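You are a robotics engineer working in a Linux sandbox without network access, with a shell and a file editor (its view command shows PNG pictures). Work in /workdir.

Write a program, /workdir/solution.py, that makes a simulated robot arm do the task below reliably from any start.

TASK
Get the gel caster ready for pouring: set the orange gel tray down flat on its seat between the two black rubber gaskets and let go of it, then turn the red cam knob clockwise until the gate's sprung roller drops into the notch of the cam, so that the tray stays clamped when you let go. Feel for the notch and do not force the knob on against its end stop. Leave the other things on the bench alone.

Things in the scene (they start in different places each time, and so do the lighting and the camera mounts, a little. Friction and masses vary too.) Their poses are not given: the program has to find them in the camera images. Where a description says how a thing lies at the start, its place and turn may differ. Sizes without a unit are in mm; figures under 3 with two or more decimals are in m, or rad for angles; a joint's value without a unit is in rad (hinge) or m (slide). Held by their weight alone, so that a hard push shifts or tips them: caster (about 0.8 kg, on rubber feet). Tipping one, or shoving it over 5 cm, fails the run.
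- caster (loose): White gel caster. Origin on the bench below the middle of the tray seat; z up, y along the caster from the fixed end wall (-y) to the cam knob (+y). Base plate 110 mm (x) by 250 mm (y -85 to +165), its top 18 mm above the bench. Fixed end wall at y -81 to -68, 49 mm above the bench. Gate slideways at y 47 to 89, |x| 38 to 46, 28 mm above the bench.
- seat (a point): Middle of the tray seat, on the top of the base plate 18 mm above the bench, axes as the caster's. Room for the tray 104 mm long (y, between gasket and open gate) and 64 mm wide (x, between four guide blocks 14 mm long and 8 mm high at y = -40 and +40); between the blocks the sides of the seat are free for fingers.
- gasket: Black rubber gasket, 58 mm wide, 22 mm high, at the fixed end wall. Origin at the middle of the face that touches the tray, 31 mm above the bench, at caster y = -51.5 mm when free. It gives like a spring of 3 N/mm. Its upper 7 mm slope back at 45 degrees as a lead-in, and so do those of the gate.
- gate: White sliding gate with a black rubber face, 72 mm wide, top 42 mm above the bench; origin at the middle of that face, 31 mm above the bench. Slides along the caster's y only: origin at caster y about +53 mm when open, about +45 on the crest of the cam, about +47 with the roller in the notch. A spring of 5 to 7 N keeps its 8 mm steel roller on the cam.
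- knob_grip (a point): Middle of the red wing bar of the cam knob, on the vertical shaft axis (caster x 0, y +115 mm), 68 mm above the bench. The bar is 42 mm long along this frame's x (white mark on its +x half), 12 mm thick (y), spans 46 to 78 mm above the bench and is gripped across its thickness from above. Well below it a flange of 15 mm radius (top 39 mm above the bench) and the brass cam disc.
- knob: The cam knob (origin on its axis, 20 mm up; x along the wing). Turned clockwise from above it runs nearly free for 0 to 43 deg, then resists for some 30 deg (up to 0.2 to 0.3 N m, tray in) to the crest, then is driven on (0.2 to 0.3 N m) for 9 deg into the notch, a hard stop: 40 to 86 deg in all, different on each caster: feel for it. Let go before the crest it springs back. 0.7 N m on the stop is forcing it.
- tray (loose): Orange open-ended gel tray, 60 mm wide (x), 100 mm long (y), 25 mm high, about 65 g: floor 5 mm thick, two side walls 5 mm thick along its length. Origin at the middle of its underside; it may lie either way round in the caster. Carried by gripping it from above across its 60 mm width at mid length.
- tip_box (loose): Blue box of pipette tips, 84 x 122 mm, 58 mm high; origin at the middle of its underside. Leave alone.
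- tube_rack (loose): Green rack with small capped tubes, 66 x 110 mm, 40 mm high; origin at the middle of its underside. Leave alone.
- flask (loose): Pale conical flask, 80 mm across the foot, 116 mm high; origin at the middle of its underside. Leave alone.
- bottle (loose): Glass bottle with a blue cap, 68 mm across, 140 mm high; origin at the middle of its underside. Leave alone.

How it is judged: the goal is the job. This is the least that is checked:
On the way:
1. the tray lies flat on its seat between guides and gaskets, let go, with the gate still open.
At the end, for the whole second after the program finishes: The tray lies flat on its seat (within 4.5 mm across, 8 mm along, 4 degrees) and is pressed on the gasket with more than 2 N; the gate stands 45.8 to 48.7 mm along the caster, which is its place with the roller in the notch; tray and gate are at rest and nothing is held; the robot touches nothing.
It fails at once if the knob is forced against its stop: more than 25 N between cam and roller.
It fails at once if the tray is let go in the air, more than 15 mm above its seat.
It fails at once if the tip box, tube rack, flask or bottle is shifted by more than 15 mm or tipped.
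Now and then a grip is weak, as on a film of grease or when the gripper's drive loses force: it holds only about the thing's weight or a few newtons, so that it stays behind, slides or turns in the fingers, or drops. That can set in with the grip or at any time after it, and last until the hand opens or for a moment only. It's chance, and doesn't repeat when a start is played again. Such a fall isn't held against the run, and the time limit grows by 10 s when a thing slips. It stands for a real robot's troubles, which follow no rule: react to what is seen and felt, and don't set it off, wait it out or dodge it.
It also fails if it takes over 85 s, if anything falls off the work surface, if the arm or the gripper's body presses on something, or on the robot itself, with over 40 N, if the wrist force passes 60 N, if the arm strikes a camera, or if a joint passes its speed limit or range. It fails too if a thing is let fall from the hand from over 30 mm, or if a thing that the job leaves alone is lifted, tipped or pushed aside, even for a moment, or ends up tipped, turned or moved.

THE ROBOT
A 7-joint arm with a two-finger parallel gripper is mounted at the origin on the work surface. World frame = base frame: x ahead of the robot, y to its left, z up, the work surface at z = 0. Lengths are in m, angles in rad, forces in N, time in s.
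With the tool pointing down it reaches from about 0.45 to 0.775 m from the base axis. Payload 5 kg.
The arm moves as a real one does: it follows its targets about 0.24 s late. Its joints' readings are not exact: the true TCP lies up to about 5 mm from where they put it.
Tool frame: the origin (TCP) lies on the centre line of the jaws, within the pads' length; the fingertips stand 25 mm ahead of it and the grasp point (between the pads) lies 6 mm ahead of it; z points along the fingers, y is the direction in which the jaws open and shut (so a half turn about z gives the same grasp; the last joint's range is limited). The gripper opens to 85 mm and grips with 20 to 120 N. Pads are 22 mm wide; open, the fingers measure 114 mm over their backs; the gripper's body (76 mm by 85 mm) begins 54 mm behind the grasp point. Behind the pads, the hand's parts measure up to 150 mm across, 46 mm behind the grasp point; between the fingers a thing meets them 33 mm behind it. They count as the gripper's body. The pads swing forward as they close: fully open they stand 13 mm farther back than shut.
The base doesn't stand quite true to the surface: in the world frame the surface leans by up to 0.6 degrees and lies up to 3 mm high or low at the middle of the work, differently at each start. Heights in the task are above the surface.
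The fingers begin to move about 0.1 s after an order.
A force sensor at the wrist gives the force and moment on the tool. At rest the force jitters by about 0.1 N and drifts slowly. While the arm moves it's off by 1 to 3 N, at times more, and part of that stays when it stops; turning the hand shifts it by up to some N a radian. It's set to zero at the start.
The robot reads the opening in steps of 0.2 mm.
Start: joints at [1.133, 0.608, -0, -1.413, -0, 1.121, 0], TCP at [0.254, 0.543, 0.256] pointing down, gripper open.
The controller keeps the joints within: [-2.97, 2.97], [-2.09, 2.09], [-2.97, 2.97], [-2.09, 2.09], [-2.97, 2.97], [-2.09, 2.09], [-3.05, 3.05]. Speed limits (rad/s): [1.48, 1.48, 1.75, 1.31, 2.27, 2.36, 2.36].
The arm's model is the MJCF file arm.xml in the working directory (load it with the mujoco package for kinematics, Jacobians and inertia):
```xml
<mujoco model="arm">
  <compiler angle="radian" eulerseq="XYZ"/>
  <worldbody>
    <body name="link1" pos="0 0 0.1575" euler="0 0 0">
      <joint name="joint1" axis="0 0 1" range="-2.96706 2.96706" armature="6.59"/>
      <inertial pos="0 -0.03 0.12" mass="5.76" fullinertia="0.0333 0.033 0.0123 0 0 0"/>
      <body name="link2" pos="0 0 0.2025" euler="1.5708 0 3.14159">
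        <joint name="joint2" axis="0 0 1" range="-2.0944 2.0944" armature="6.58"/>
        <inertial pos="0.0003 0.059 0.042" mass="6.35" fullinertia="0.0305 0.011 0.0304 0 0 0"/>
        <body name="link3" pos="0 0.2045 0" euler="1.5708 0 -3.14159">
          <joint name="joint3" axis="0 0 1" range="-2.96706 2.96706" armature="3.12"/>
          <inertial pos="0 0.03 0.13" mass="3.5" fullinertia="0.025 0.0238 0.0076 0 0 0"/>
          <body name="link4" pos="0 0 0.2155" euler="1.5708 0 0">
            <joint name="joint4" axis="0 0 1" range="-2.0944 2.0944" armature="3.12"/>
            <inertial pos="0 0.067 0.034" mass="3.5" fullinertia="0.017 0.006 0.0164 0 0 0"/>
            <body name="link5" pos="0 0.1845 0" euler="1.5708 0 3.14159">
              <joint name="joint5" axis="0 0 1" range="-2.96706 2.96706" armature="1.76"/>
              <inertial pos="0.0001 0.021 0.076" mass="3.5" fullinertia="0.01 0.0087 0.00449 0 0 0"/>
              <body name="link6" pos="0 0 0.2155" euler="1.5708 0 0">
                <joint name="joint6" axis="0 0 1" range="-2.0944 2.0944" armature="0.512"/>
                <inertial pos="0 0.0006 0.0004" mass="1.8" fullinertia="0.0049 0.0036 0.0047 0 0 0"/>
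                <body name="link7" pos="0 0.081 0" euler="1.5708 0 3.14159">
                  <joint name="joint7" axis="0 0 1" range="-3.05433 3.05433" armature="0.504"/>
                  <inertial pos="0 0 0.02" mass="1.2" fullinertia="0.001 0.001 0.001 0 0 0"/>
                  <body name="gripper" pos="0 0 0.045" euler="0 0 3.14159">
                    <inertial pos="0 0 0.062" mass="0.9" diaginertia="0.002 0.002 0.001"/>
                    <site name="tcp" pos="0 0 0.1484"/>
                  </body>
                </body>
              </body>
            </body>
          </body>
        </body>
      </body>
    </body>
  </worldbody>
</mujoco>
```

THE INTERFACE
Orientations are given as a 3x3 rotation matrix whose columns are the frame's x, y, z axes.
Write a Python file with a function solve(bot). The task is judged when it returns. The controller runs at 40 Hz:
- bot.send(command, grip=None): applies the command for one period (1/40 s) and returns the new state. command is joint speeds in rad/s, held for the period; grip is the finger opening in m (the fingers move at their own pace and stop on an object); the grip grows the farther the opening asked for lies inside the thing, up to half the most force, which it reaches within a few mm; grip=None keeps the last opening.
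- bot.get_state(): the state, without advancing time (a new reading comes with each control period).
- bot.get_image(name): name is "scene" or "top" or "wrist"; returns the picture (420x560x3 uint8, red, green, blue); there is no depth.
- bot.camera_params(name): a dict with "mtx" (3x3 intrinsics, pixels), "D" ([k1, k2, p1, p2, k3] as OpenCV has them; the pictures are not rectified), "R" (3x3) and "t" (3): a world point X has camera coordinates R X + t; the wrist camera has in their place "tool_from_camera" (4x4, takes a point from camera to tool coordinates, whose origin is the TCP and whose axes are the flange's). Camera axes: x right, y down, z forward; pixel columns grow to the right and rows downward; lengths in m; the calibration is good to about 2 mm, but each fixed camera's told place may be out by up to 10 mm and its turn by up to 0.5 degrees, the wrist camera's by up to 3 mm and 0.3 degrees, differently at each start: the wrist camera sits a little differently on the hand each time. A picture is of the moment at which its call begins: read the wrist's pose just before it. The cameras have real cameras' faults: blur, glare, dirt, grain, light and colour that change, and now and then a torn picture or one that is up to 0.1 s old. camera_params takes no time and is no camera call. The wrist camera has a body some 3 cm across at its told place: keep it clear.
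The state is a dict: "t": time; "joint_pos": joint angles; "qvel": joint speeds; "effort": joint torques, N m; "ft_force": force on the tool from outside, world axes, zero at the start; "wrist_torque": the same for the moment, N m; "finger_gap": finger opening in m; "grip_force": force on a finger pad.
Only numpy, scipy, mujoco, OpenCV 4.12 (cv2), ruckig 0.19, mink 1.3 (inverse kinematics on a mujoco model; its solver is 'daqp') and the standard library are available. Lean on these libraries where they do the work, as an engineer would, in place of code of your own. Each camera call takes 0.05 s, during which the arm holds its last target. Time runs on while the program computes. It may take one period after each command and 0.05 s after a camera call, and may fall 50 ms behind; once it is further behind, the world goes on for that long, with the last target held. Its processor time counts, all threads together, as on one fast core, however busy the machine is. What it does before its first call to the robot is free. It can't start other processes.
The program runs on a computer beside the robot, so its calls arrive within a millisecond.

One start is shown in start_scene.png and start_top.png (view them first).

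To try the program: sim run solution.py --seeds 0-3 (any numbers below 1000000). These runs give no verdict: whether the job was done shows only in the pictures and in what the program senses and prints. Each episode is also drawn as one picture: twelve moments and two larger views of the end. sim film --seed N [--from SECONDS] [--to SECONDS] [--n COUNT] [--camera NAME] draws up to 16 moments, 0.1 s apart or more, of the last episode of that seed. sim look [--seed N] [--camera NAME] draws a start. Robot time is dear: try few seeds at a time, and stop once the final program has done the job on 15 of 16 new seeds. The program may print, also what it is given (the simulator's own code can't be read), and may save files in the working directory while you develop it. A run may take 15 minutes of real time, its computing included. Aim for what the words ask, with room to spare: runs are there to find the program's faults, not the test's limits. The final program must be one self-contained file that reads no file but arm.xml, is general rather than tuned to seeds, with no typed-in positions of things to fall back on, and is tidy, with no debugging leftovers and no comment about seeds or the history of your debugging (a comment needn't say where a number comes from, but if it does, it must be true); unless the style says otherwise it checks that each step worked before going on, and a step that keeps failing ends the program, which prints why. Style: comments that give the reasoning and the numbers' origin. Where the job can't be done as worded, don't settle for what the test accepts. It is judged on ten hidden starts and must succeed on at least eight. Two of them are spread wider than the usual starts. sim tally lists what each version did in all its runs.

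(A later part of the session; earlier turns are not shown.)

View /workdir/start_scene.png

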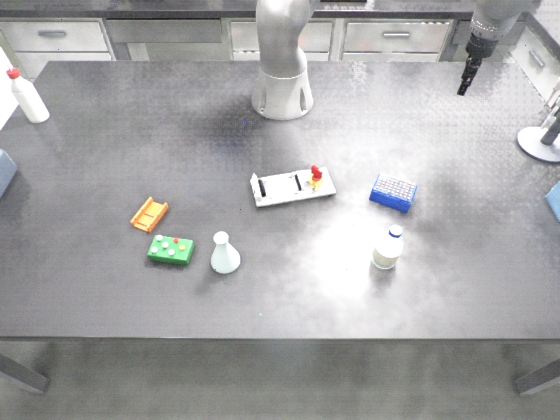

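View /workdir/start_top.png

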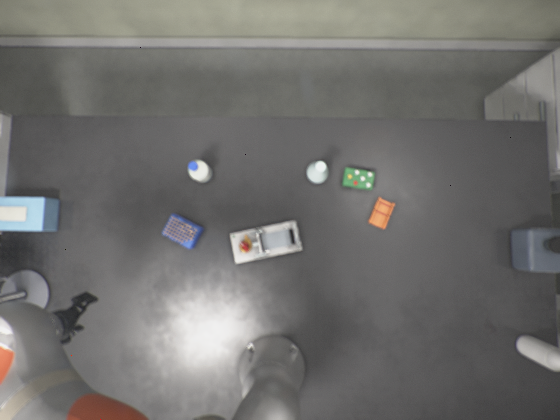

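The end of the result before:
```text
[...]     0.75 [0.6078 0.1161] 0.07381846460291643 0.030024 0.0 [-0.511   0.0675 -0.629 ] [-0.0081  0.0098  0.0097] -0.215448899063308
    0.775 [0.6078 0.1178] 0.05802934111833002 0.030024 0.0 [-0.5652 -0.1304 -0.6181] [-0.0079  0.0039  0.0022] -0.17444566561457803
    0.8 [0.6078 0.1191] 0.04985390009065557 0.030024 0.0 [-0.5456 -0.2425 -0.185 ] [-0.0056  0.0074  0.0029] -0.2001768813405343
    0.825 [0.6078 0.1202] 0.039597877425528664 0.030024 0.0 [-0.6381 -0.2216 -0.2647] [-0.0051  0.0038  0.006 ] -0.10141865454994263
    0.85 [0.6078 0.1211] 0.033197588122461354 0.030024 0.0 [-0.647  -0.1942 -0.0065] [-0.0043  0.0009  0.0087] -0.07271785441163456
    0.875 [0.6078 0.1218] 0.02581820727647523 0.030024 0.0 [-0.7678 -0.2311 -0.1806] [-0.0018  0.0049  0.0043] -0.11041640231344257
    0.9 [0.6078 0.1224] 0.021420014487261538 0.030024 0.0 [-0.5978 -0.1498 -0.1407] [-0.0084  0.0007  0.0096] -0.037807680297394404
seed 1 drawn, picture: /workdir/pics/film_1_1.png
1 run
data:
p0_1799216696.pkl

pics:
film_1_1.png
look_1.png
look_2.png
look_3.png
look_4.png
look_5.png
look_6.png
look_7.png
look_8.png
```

```bash
cd /workdir; cat > dev/p1.py <<'E'
import numpy as np, pickle, time, cv2, mujoco
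from ruckig import Ruckig, InputParameter, Trajectory
from scipy.spatial.transform import Rotation as Rot
DT=.025
m=mujoco.MjModel.from_xml_path('arm.xml'); d=mujoco.MjData(m)
def fk(q):
    d.qpos[:]=q; mujoco.mj_kinematics(m,d); T=np.eye(4); T[:3,:3]=d.site_xmat[0].reshape(3,3); T[:3,3]=d.site_xpos[0]; return T
def down(y):
    c,s=np.cos(y),np.sin(y); return np.array([[c,s,0],[s,-c,0],[0,0,-1.]])
def ik(p,q):
    q=q.copy(); J=np.zeros((6,7)); I=[0,1,3,4,5,6]
    for i in range(5):
        T=fk(q); mujoco.mj_comPos(m,d); mujoco.mj_jacSite(m,d,J[:3],J[3:],0)
        e=np.r_[p[:3]-T[:3,3],Rot.from_matrix(down(p[3])@T[:3,:3].T).as_rotvec()]
        q[I]+=np.linalg.solve(J[:,I],e)
    return q
def back(c,uv,z):
    n=cv2.undistortPoints(np.array(uv,float).reshape(-1,1,2),c['mtx'],c['D']).reshape(-1,2)
    r=np.c_[n,np.ones(len(n))]@c['R']; o=-c['R'].T@c['t']
    return o+r*((z-o[2])/r[:,2])[:,None]
def solve(bot):
    cams={n:bot.camera_params(n) for n in ('scene','top','wrist')}
    log={'cams':cams,'top':[bot.get_image('top') for i in range(2)],'scene':[bot.get_image('scene') for i in range(2)],'w':[]}
    im=cv2.GaussianBlur(log['top'][0],(0,0),1.2); h=cv2.cvtColor(im,cv2.COLOR_RGB2HSV)
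    mk=(((h[...,0]<20)|(h[...,0]>170))&(h[...,1]>80)&(h[...,2]>70)).astype(np.uint8)
    n,l,st,ce=cv2.connectedComponentsWithStats(mk)
    B=[(st[i,4],back(cams['top'],ce[i],.02)[0],i) for i in range(1,n)]
    B=[b for b in B if .35<b[1][0]<.8 and abs(b[1][1])<.55]; B.sort(key=lambda b:-b[0]); print(B)
    tray=B[0][1]; knob=back(cams['top'],ce[B[1][2]],.06)[0]
    S={'q':bot.get_state()['joint_pos'].copy()}; T=fk(S['q']); S['p']=np.r_[T[:3,3],np.arctan2(T[1,0],T[0,0])]; print(T)
    def move(p):
        i=InputParameter(4); i.current_position=list(S['p']); i.target_position=list(p)
        i.max_velocity=[.4,.4,.3,1.5]; i.max_acceleration=[1,1,1,4]; i.max_jerk=[8,8,8,30]
        tr=Trajectory(4); Ruckig(4).calculate(i,tr)
        for t in np.arange(DT,tr.duration+DT,DT):
            pp=np.array(tr.at_time(min(t,tr.duration))[0]); q=ik(pp,S['q']); bot.send((q-S['q'])/DT); S['q']=q
        S['p']=np.array(p)
        for k in range(32): s=bot.send(np.zeros(7))
        print(s['t'],(s['joint_pos']-S['q']).round(4),s['ft_force'].round(2),s['wrist_torque'].round(3))
        log['w'].append((fk(s['joint_pos']),bot.get_image('wrist')))
    cx,cy=knob[0],knob[1]-.115
    for p in [(cx,cy,.2,np.pi/2),(cx,cy,.12,np.pi/2),(cx,cy+.06,.12,np.pi/2),(cx-.03,cy+.03,.14,0),(cx,cy+.04,.12,-np.pi/2),(cx,cy,.2,-np.pi/2),(*tray[:2],.2,-np.pi/2),(*tray[:2],.1,-np.pi/2),(*tray[:2],.1,0)]:
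        move(p)
    pickle.dump(log,open(f'data/p1_{time.time():.0f}.pkl','wb'))
E
sim run dev/p1.py --seeds 1-2; sim run dev/p1.py --seeds 5-6; python3 -c "
import pickle,glob,cv2,numpy as np
for k,f in enumerate(sorted(glob.glob('data/p1*'))):
    L=pickle.load(open(f,'rb')); I=[w[1][...,::-1] for w in L['w']]
    cv2.imwrite(f'm{k}.png',np.vstack([np.hstack(I[i:i+3]) for i in (0,3,6)]))
"; ls data
```

```text
seed 1: ran (20.07 s)
  peaks (forces smoothed over 0.04 s; joint_speed as a share of its limit): {'wrist_N': 2.31, 'joint_speed': 0.63}
  printed:
    [(np.int32(428), array([ 0.53769598, -0.35737293,  0.02      ]), 2), (np.int32(71), array([0.56364381, 0.20669183, 0.02      ]), 1)]
    [[ 4.23943482e-01  9.05688647e-01 -6.50592337e-06  2.54361881e-01]
     [ 9.05688646e-01 -4.23943482e-01 -1.02481365e-05  5.43399976e-01]
     [-1.20397647e-05 -1.54771026e-06 -1.00000000e+00  2.56318606e-01]
     [ 0.00000000e+00  0.00000000e+00  0.00000000e+00  1.00000000e+00]]
    2.675 [ 0.0001 -0.0001 -0.     -0.0001 -0.     -0.      0.0001] [ 1.74  2.44 -0.36] [-0.001 -0.002 -0.019]
    4.25 [-0. -0.  0.  0.  0.  0.  0.] [ 1.64  2.43 -0.48] [ 0.002 -0.006 -0.014]
    5.75 [-0. -0.  0. -0.  0. -0. -0.] [1.79 2.37 0.3 ] [ 0.013 -0.008 -0.022]
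    8.175 [ 0.      0.      0.      0.     -0.      0.     -0.0001] [-5.83 -0.17  0.37] [-0.002  0.025 -0.034]
    10.6 [-0.     -0.     -0.     -0.     -0.     -0.     -0.0001] [-8.24  7.37  0.18] [ 0.03   0.043 -0.168]
    12.175 [ 0.  0. -0. -0. -0. -0.  0.] [-8.74  7.29 -0.33] [ 0.036  0.043 -0.168]
    14.675 [ 0. -0.  0. -0.  0. -0.  0.] [-8.59  7.87 -0.24] [ 0.021  0.048 -0.18 ]
    16.3 [ 0. -0. -0.  0.  0.  0.  0.] [-9.12  7.69  0.03] [ 0.028  0.053 -0.181]
    18.725 [-0.     -0.      0.     -0.     -0.      0.      0.0001] [-6.3  -0.66  0.19] [-0.016  0.036 -0.042]
seed 2: ran (19.85 s)
  peaks (forces smoothed over 0.04 s; joint_speed as a share of its limit): {'wrist_N': 2.25, 'joint_speed': 0.64}
  printed:
    [(np.int32(530), array([ 0.5734136, -0.2685093,  0.02     ]), 2), (np.int32(88), array([0.59535028, 0.09290579, 0.02      ]), 3), (np.int32(5), array([ 0.69225894, -0.30336845,  0.02      ]), 1)]
    [[ 4.23941552e-01  9.05689550e-01 -5.83192778e-06  2.54361229e-01]
     [ 9.05689550e-01 -4.23941552e-01 -6.70485136e-06  5.43401715e-01]
     [-8.54491032e-06 -2.43945095e-06 -1.00000000e+00  2.56319797e-01]
     [ 0.00000000e+00  0.00000000e+00  0.00000000e+00  1.00000000e+00]]
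    2.95 [ 0.     -0.0001 -0.     -0.0001 -0.     -0.      0.0001] [0.24 0.48 0.03] [-0.015  0.004  0.022]
    4.525 [-0. -0. -0.  0. -0.  0. -0.] [0.79 0.65 0.38] [-0.016  0.     0.012]
    6.025 [-0. -0.  0. -0. -0. -0. -0.] [0.14 0.64 0.38] [-0.02  -0.004  0.011]
    8.45 [ 0.      0.     -0.      0.     -0.      0.     -0.0001] [-1.81 -1.4   0.05] [ 0.002 -0.01  -0.019]
    10.875 [-0.     -0.      0.     -0.     -0.     -0.     -0.0001] [-4.13  0.51 -0.16] [-0.008 -0.04  -0.003]
    12.45 [ 0.  0. -0. -0.  0. -0.  0.] [-3.67  0.76 -0.25] [-0.015 -0.03  -0.011]
    14.45 [ 0. -0. -0. -0. -0. -0.  0.] [-3.66  1.12 -0.23] [-0.017 -0.03  -0.012]
    16.075 [ 0. -0. -0.  0. -0.  0. -0.] [-4.29  1.25  0.42] [-0.023 -0.027 -0.01 ]
    18.5 [-0.     -0.     -0.     -0.     -0.      0.      0.0001] [-2.04 -0.92  0.3 ] [ 0.    -0.006 -0.028]
seed 1 drawn, picture: /workdir/pics/film_3_1.png
seed 2 drawn, picture: /workdir/pics/film_3_2.png
2 run
seed 5: ran (20.47 s)
  peaks (forces smoothed over 0.04 s; joint_speed as a share of its limit): {'wrist_N': 1.95, 'joint_speed': 0.8}
  printed:
    [(np.int32(115), array([ 0.35200318, -0.30848627,  0.02      ]), 3), (np.int32(73), array([ 0.39694661, -0.30851251,  0.02      ]), 2), (np.int32(35), array([0.50380547, 0.1122039 , 0.02      ]), 1)]
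    [[ 4.23941748e-01  9.05689458e-01 -4.36823810e-06  2.54361207e-01]
     [ 9.05689458e-01 -4.23941748e-01 -1.02351881e-05  5.43400500e-01]
     [-1.11217805e-05  3.82856333e-07 -1.00000000e+00  2.56319764e-01]
     [ 0.00000000e+00  0.00000000e+00  0.00000000e+00  1.00000000e+00]]
    3.925 [ 0.000e+00 -1.000e-04  0.000e+00  1.342e-01  0.000e+00 -1.000e-04
      1.000e-04] [-1.98 -0.6  -0.85] [ 0.079  0.207 -0.037]
    5.5 [-0.     -0.      0.      0.1342  0.      0.     -0.    ] [-1.43 -0.12 -0.18] [ 0.093  0.19  -0.04 ]
    7.0 [-0.      0.      0.      0.1343 -0.      0.     -0.    ] [-1.38 -0.52 -0.53] [ 0.067  0.197 -0.028]
    9.425 [ 0.000e+00  0.000e+00  0.000e+00  1.342e-01  0.000e+00 -0.000e+00
     -1.000e-04] [ 3.2  -0.34  0.32] [ 0.081 -0.103 -0.074]
    11.85 [-0.000e+00 -0.000e+00  0.000e+00  1.342e-01  0.000e+00  0.000e+00
     -1.000e-04] [ 2.94 -5.16  0.47] [-0.215 -0.074 -0.25 ]
    13.425 [ 0.000e+00  0.000e+00 -0.000e+00  1.342e-01  0.000e+00 -1.000e-04
      0.000e+00] [ 3.24 -5.38 -0.04] [-0.231 -0.084 -0.271]
    15.075 [-0.000e+00  1.000e-04  0.000e+00  1.343e-01  0.000e+00  0.000e+00
     -0.000e+00] [ 2.61 -5.52  0.73] [-0.222 -0.072 -0.265]
    16.7 [-0.000e+00 -0.000e+00  0.000e+00  1.342e-01  0.000e+00  1.000e-04
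     -0.000e+00] [ 3.21 -5.6   0.26] [-0.233 -0.095 -0.277]
    19.125 [-0.000e+00 -0.000e+00  0.000e+00  1.342e-01  0.000e+00 -0.000e+00
      1.000e-04] [ 3.03 -0.62  0.13] [ 0.052 -0.083 -0.069]
seed 6: ran (19.97 s)
  peaks (forces smoothed over 0.04 s; joint_speed as a share of its limit): {'wrist_N': 2.14, 'joint_speed': 0.63}
  printed:
    [(np.int32(437), array([ 0.48311265, -0.31468646,  0.02      ]), 4), (np.int32(110), array([0.53574302, 0.12673038, 0.02      ]), 3), (np.int32(4), array([ 0.68775884, -0.23911691,  0.02      ]), 2)]
    [[ 4.23941955e-01  9.05689361e-01 -6.87329333e-06  2.54361518e-01]
     [ 9.05689361e-01 -4.23941955e-01 -1.04019101e-05  5.43400051e-01]
     [-1.23347767e-05 -1.81526254e-06 -1.00000000e+00  2.56318103e-01]
     [ 0.00000000e+00  0.00000000e+00  0.00000000e+00  1.00000000e+00]]
    2.875 [ 0.0001 -0.0001  0.     -0.0001 -0.     -0.      0.0001] [-2.25  0.33  0.2 ] [ 0.002  0.06  -0.031]
    4.45 [-0. -0.  0.  0. -0.  0. -0.] [-2.29  0.71 -0.18] [ 0.007  0.077 -0.032]
    5.95 [-0. -0.  0. -0.  0. -0. -0.] [-2.31  0.53  0.19] [-0.003  0.064 -0.046]
    8.375 [ 0.      0.      0.      0.     -0.      0.     -0.0001] [ 2.99 -4.29  0.15] [-0.134 -0.08   0.18 ]
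    10.8 [-0.     -0.     -0.     -0.      0.     -0.     -0.0001] [-2.52 -9.87  0.48] [-0.291  0.086  0.333]
    12.375 [ 0.  0. -0. -0. -0. -0.  0.] [-2.32 -9.58 -0.06] [-0.292  0.064  0.332]
    14.575 [ 0. -0. -0. -0. -0. -0.  0.] [-2.14 -9.68  0.03] [-0.286  0.064  0.316]
    16.2 [-0. -0.  0.  0. -0.  0.  0.] [-1.8  -9.56  0.03] [-0.291  0.048  0.317]
    18.625 [-0.     -0.     -0.      0.      0.     -0.      0.0001] [ 2.82 -4.29  0.39] [-0.151 -0.065  0.17 ]
seed 5 drawn, picture: /workdir/pics/film_5_5.png
seed 6 drawn, picture: /workdir/pics/film_5_6.png
2 run
p0_1799216696.pkl
p1_1799216754.pkl
p1_1799216756.pkl
p1_1799216778.pkl
p1_1799216779.pkl
```

View /workdir/m0.png

View /workdir/m1.png

View /workdir/m3.png

View /workdir/pics/film_3_1.png

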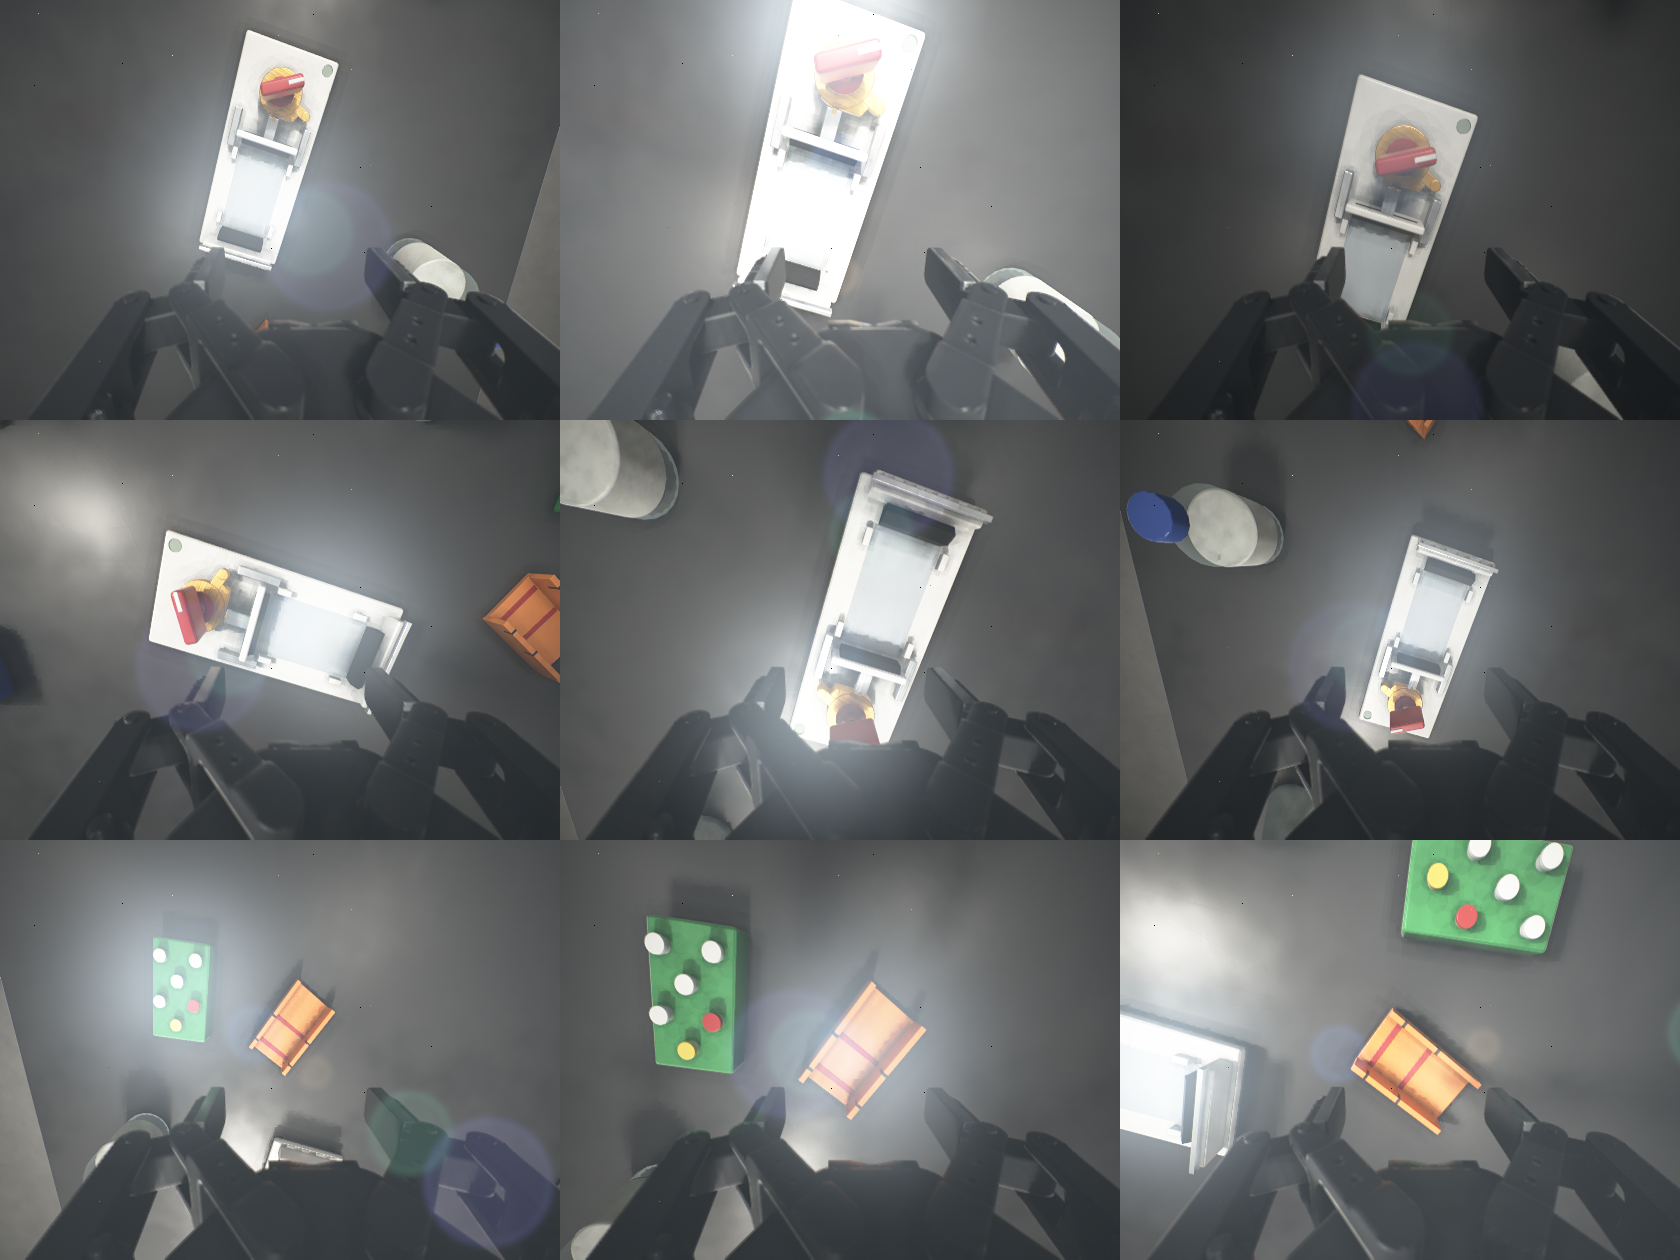

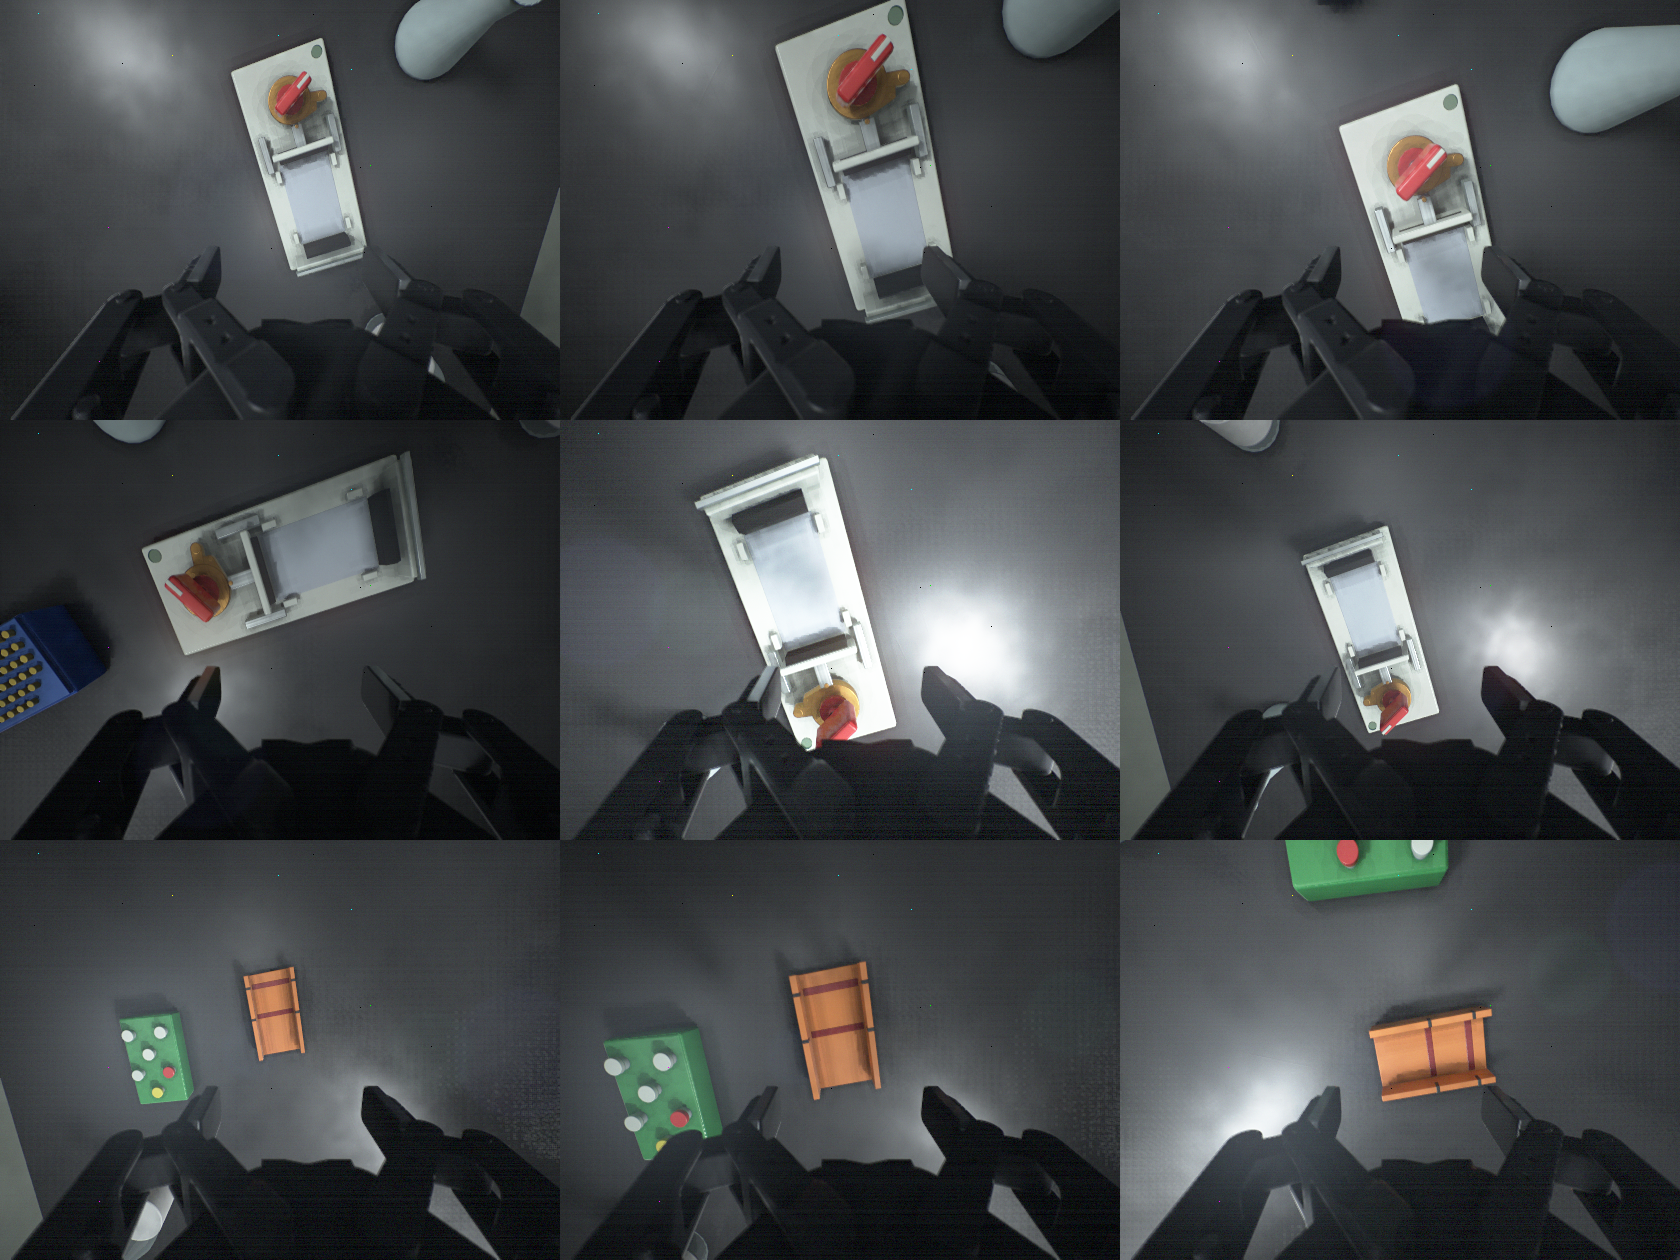

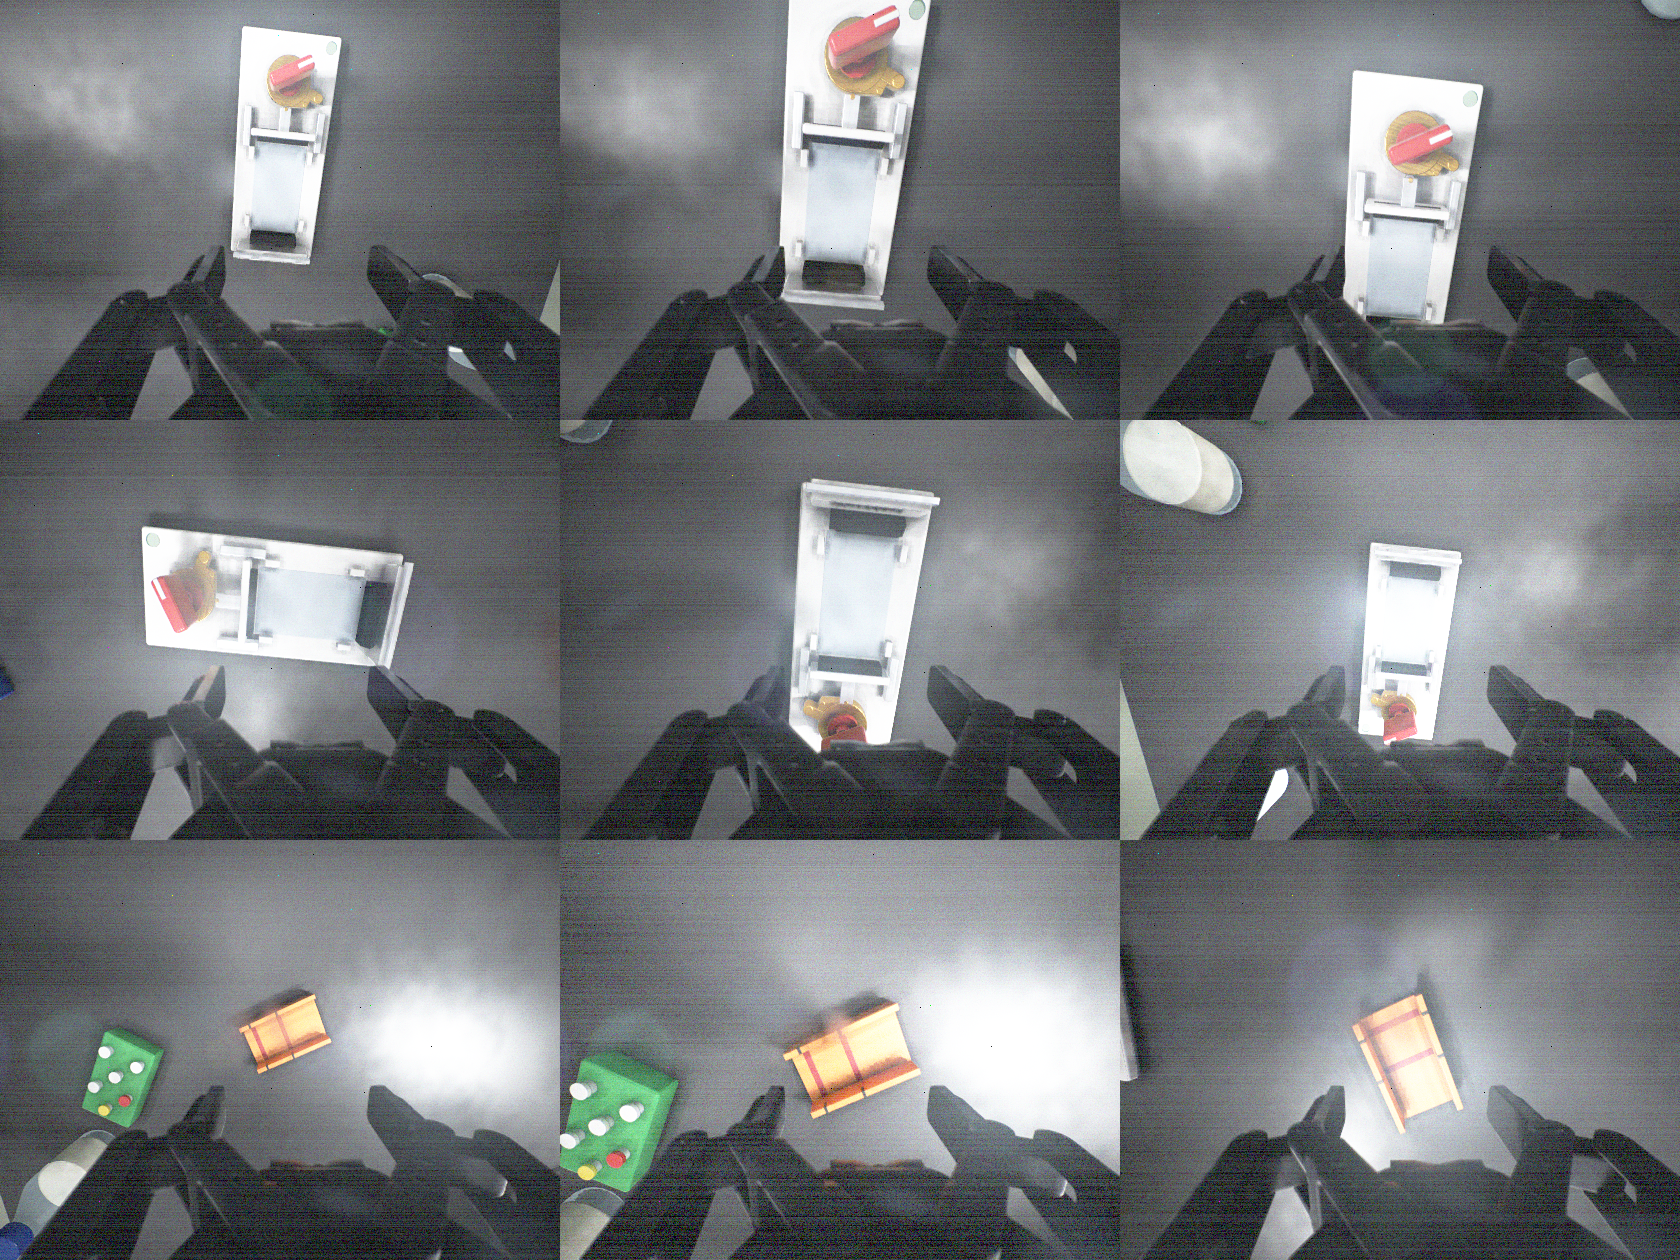

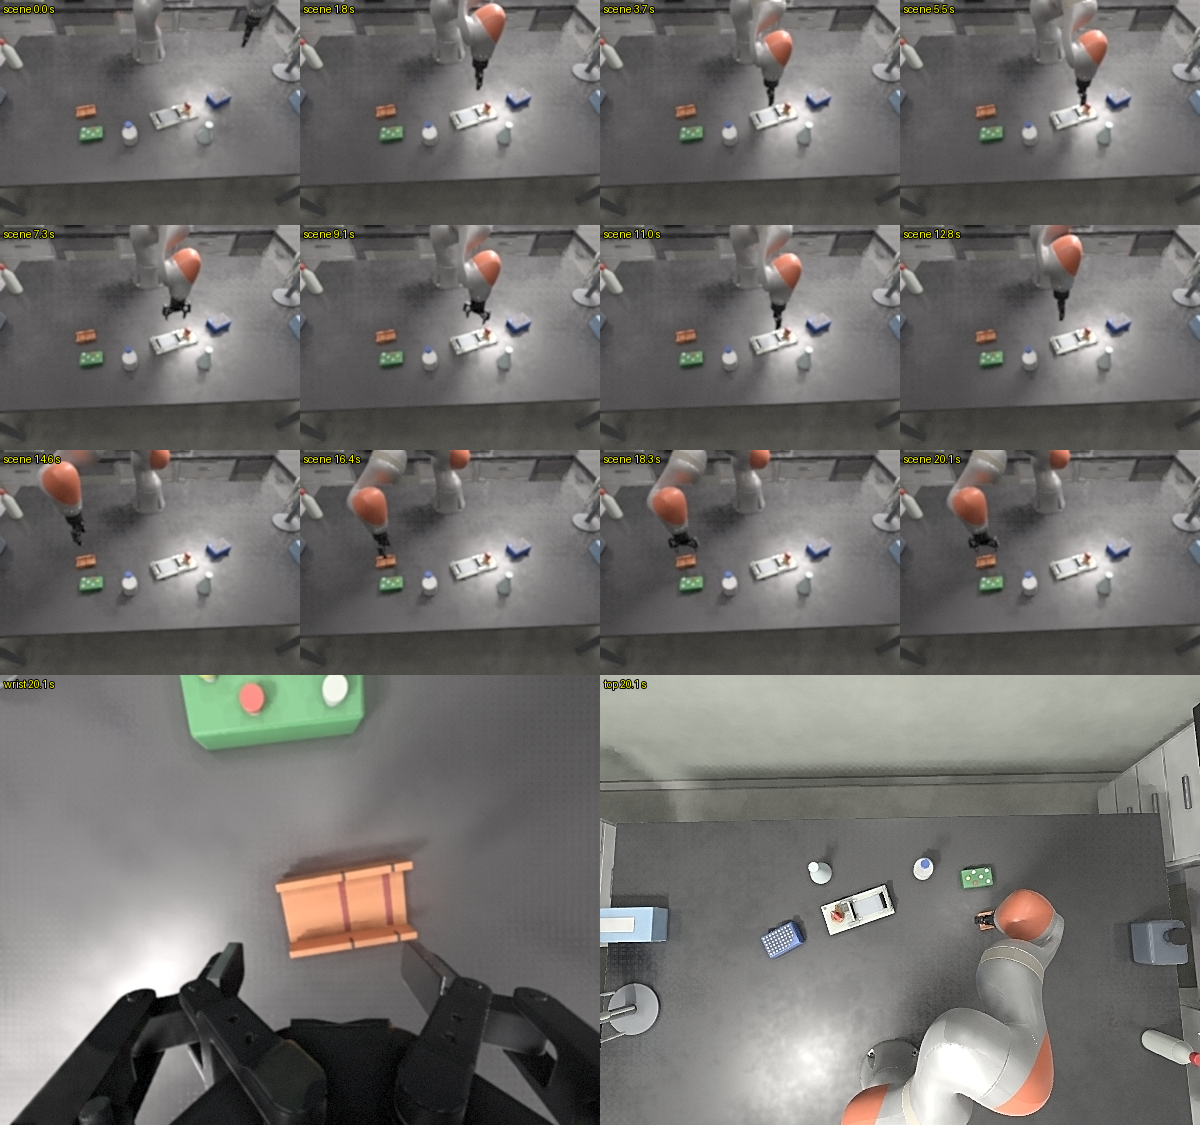

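```bash
cd /workdir; python3 -c "
import pickle,glob,cv2,numpy as np
F=sorted(glob.glob('data/p1*'))
L=pickle.load(open(F[1],'rb'));M=pickle.load(open(F[0],'rb'))
z=lambda im,x,y:cv2.resize(im[y:y+270,x:x+300,::-1],None,fx=3,fy=3,interpolation=cv2.INTER_CUBIC)
cv2.imwrite('m.png',np.vstack([np.hstack([z(L['w'][3][1],130,10),z(L['w'][2][1],150,60)]),np.hstack([z(M['w'][4][1],170,40),z(L['w'][8][1],150,60)])]))
"
for s in 10 11 12 13 14 15 16 17 18 19 20 21; do sim look --seed $s --camera top >/dev/null; done; python3 -c "
import cv2,numpy as np
I=[cv2.imread(f'pics/look_{i}.png')[100:380,80:500] for i in range(9,21)]
cv2.imwrite('m0.png',np.vstack([np.hstack(I[i:i+4]) for i in (0,4,8)]))"
```

View /workdir/m.png

View /workdir/m0.png

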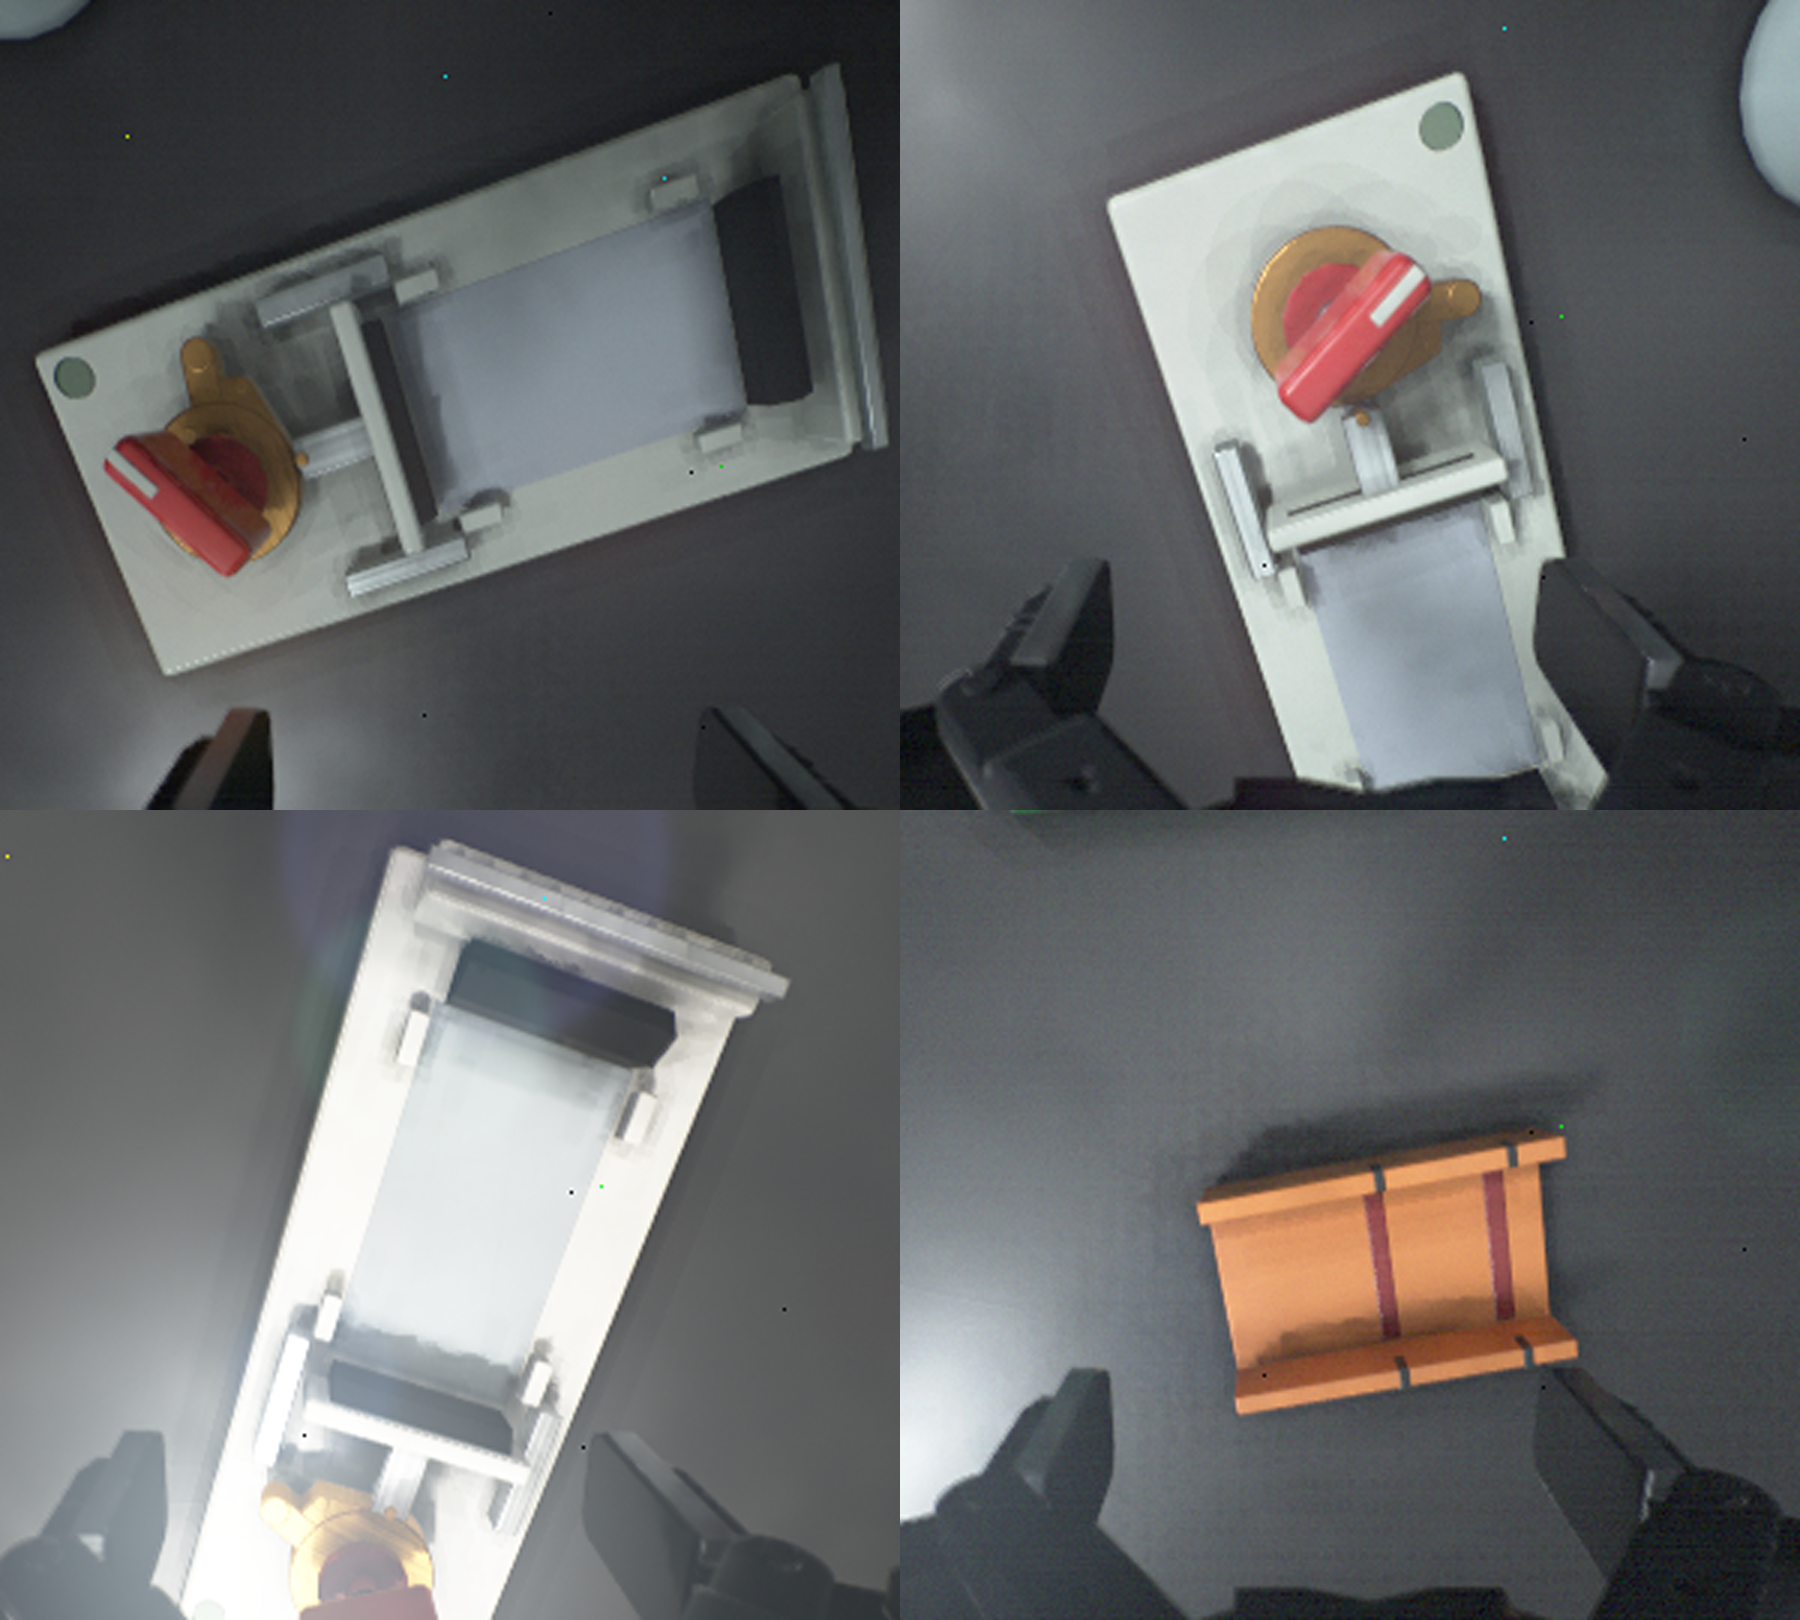

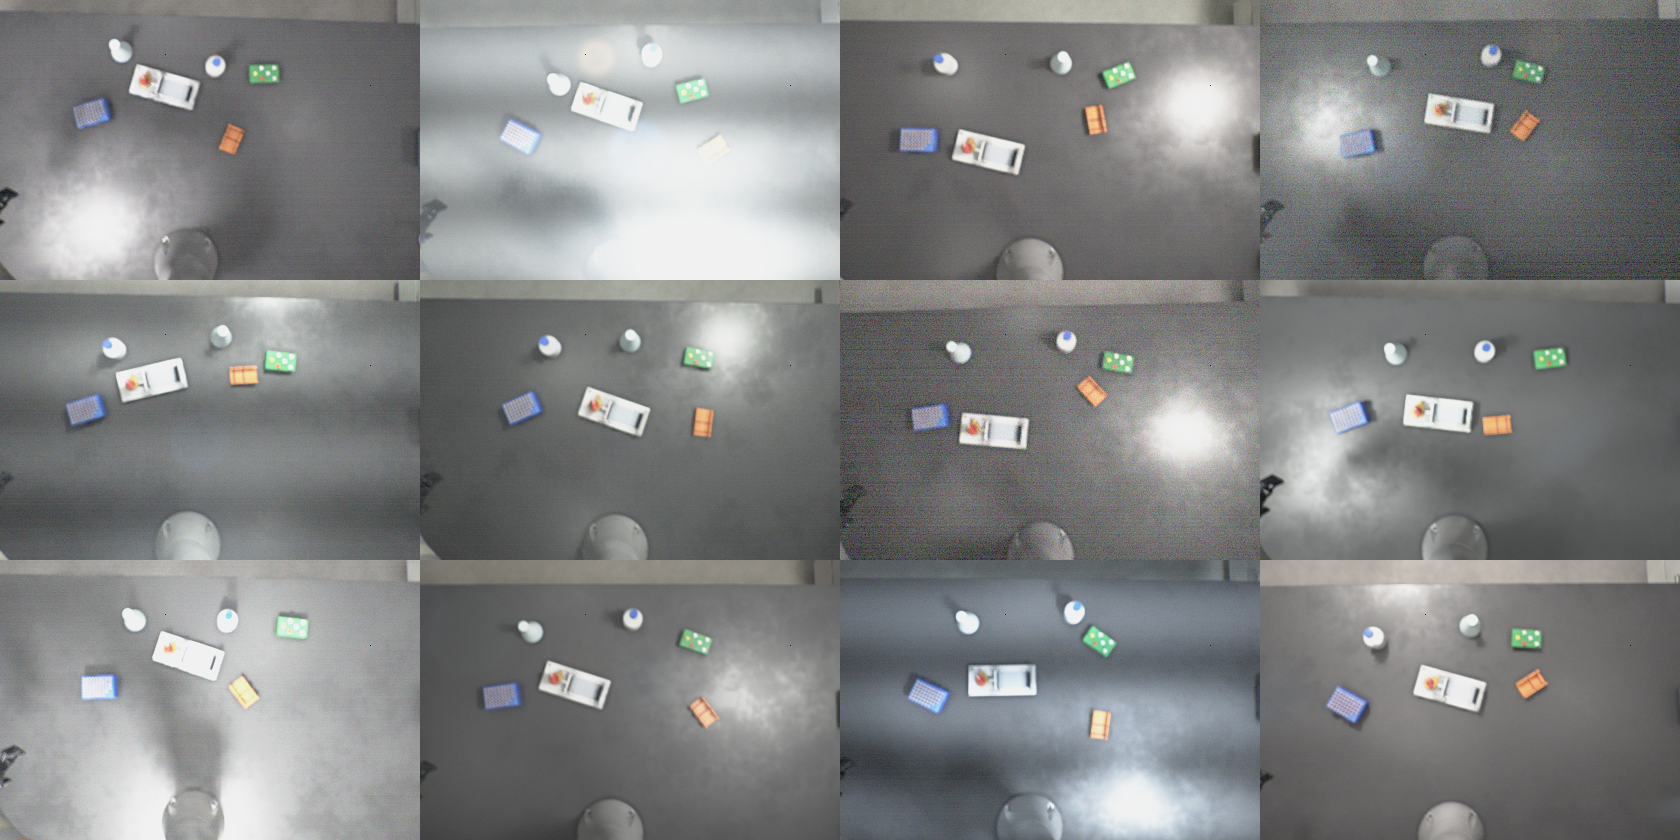

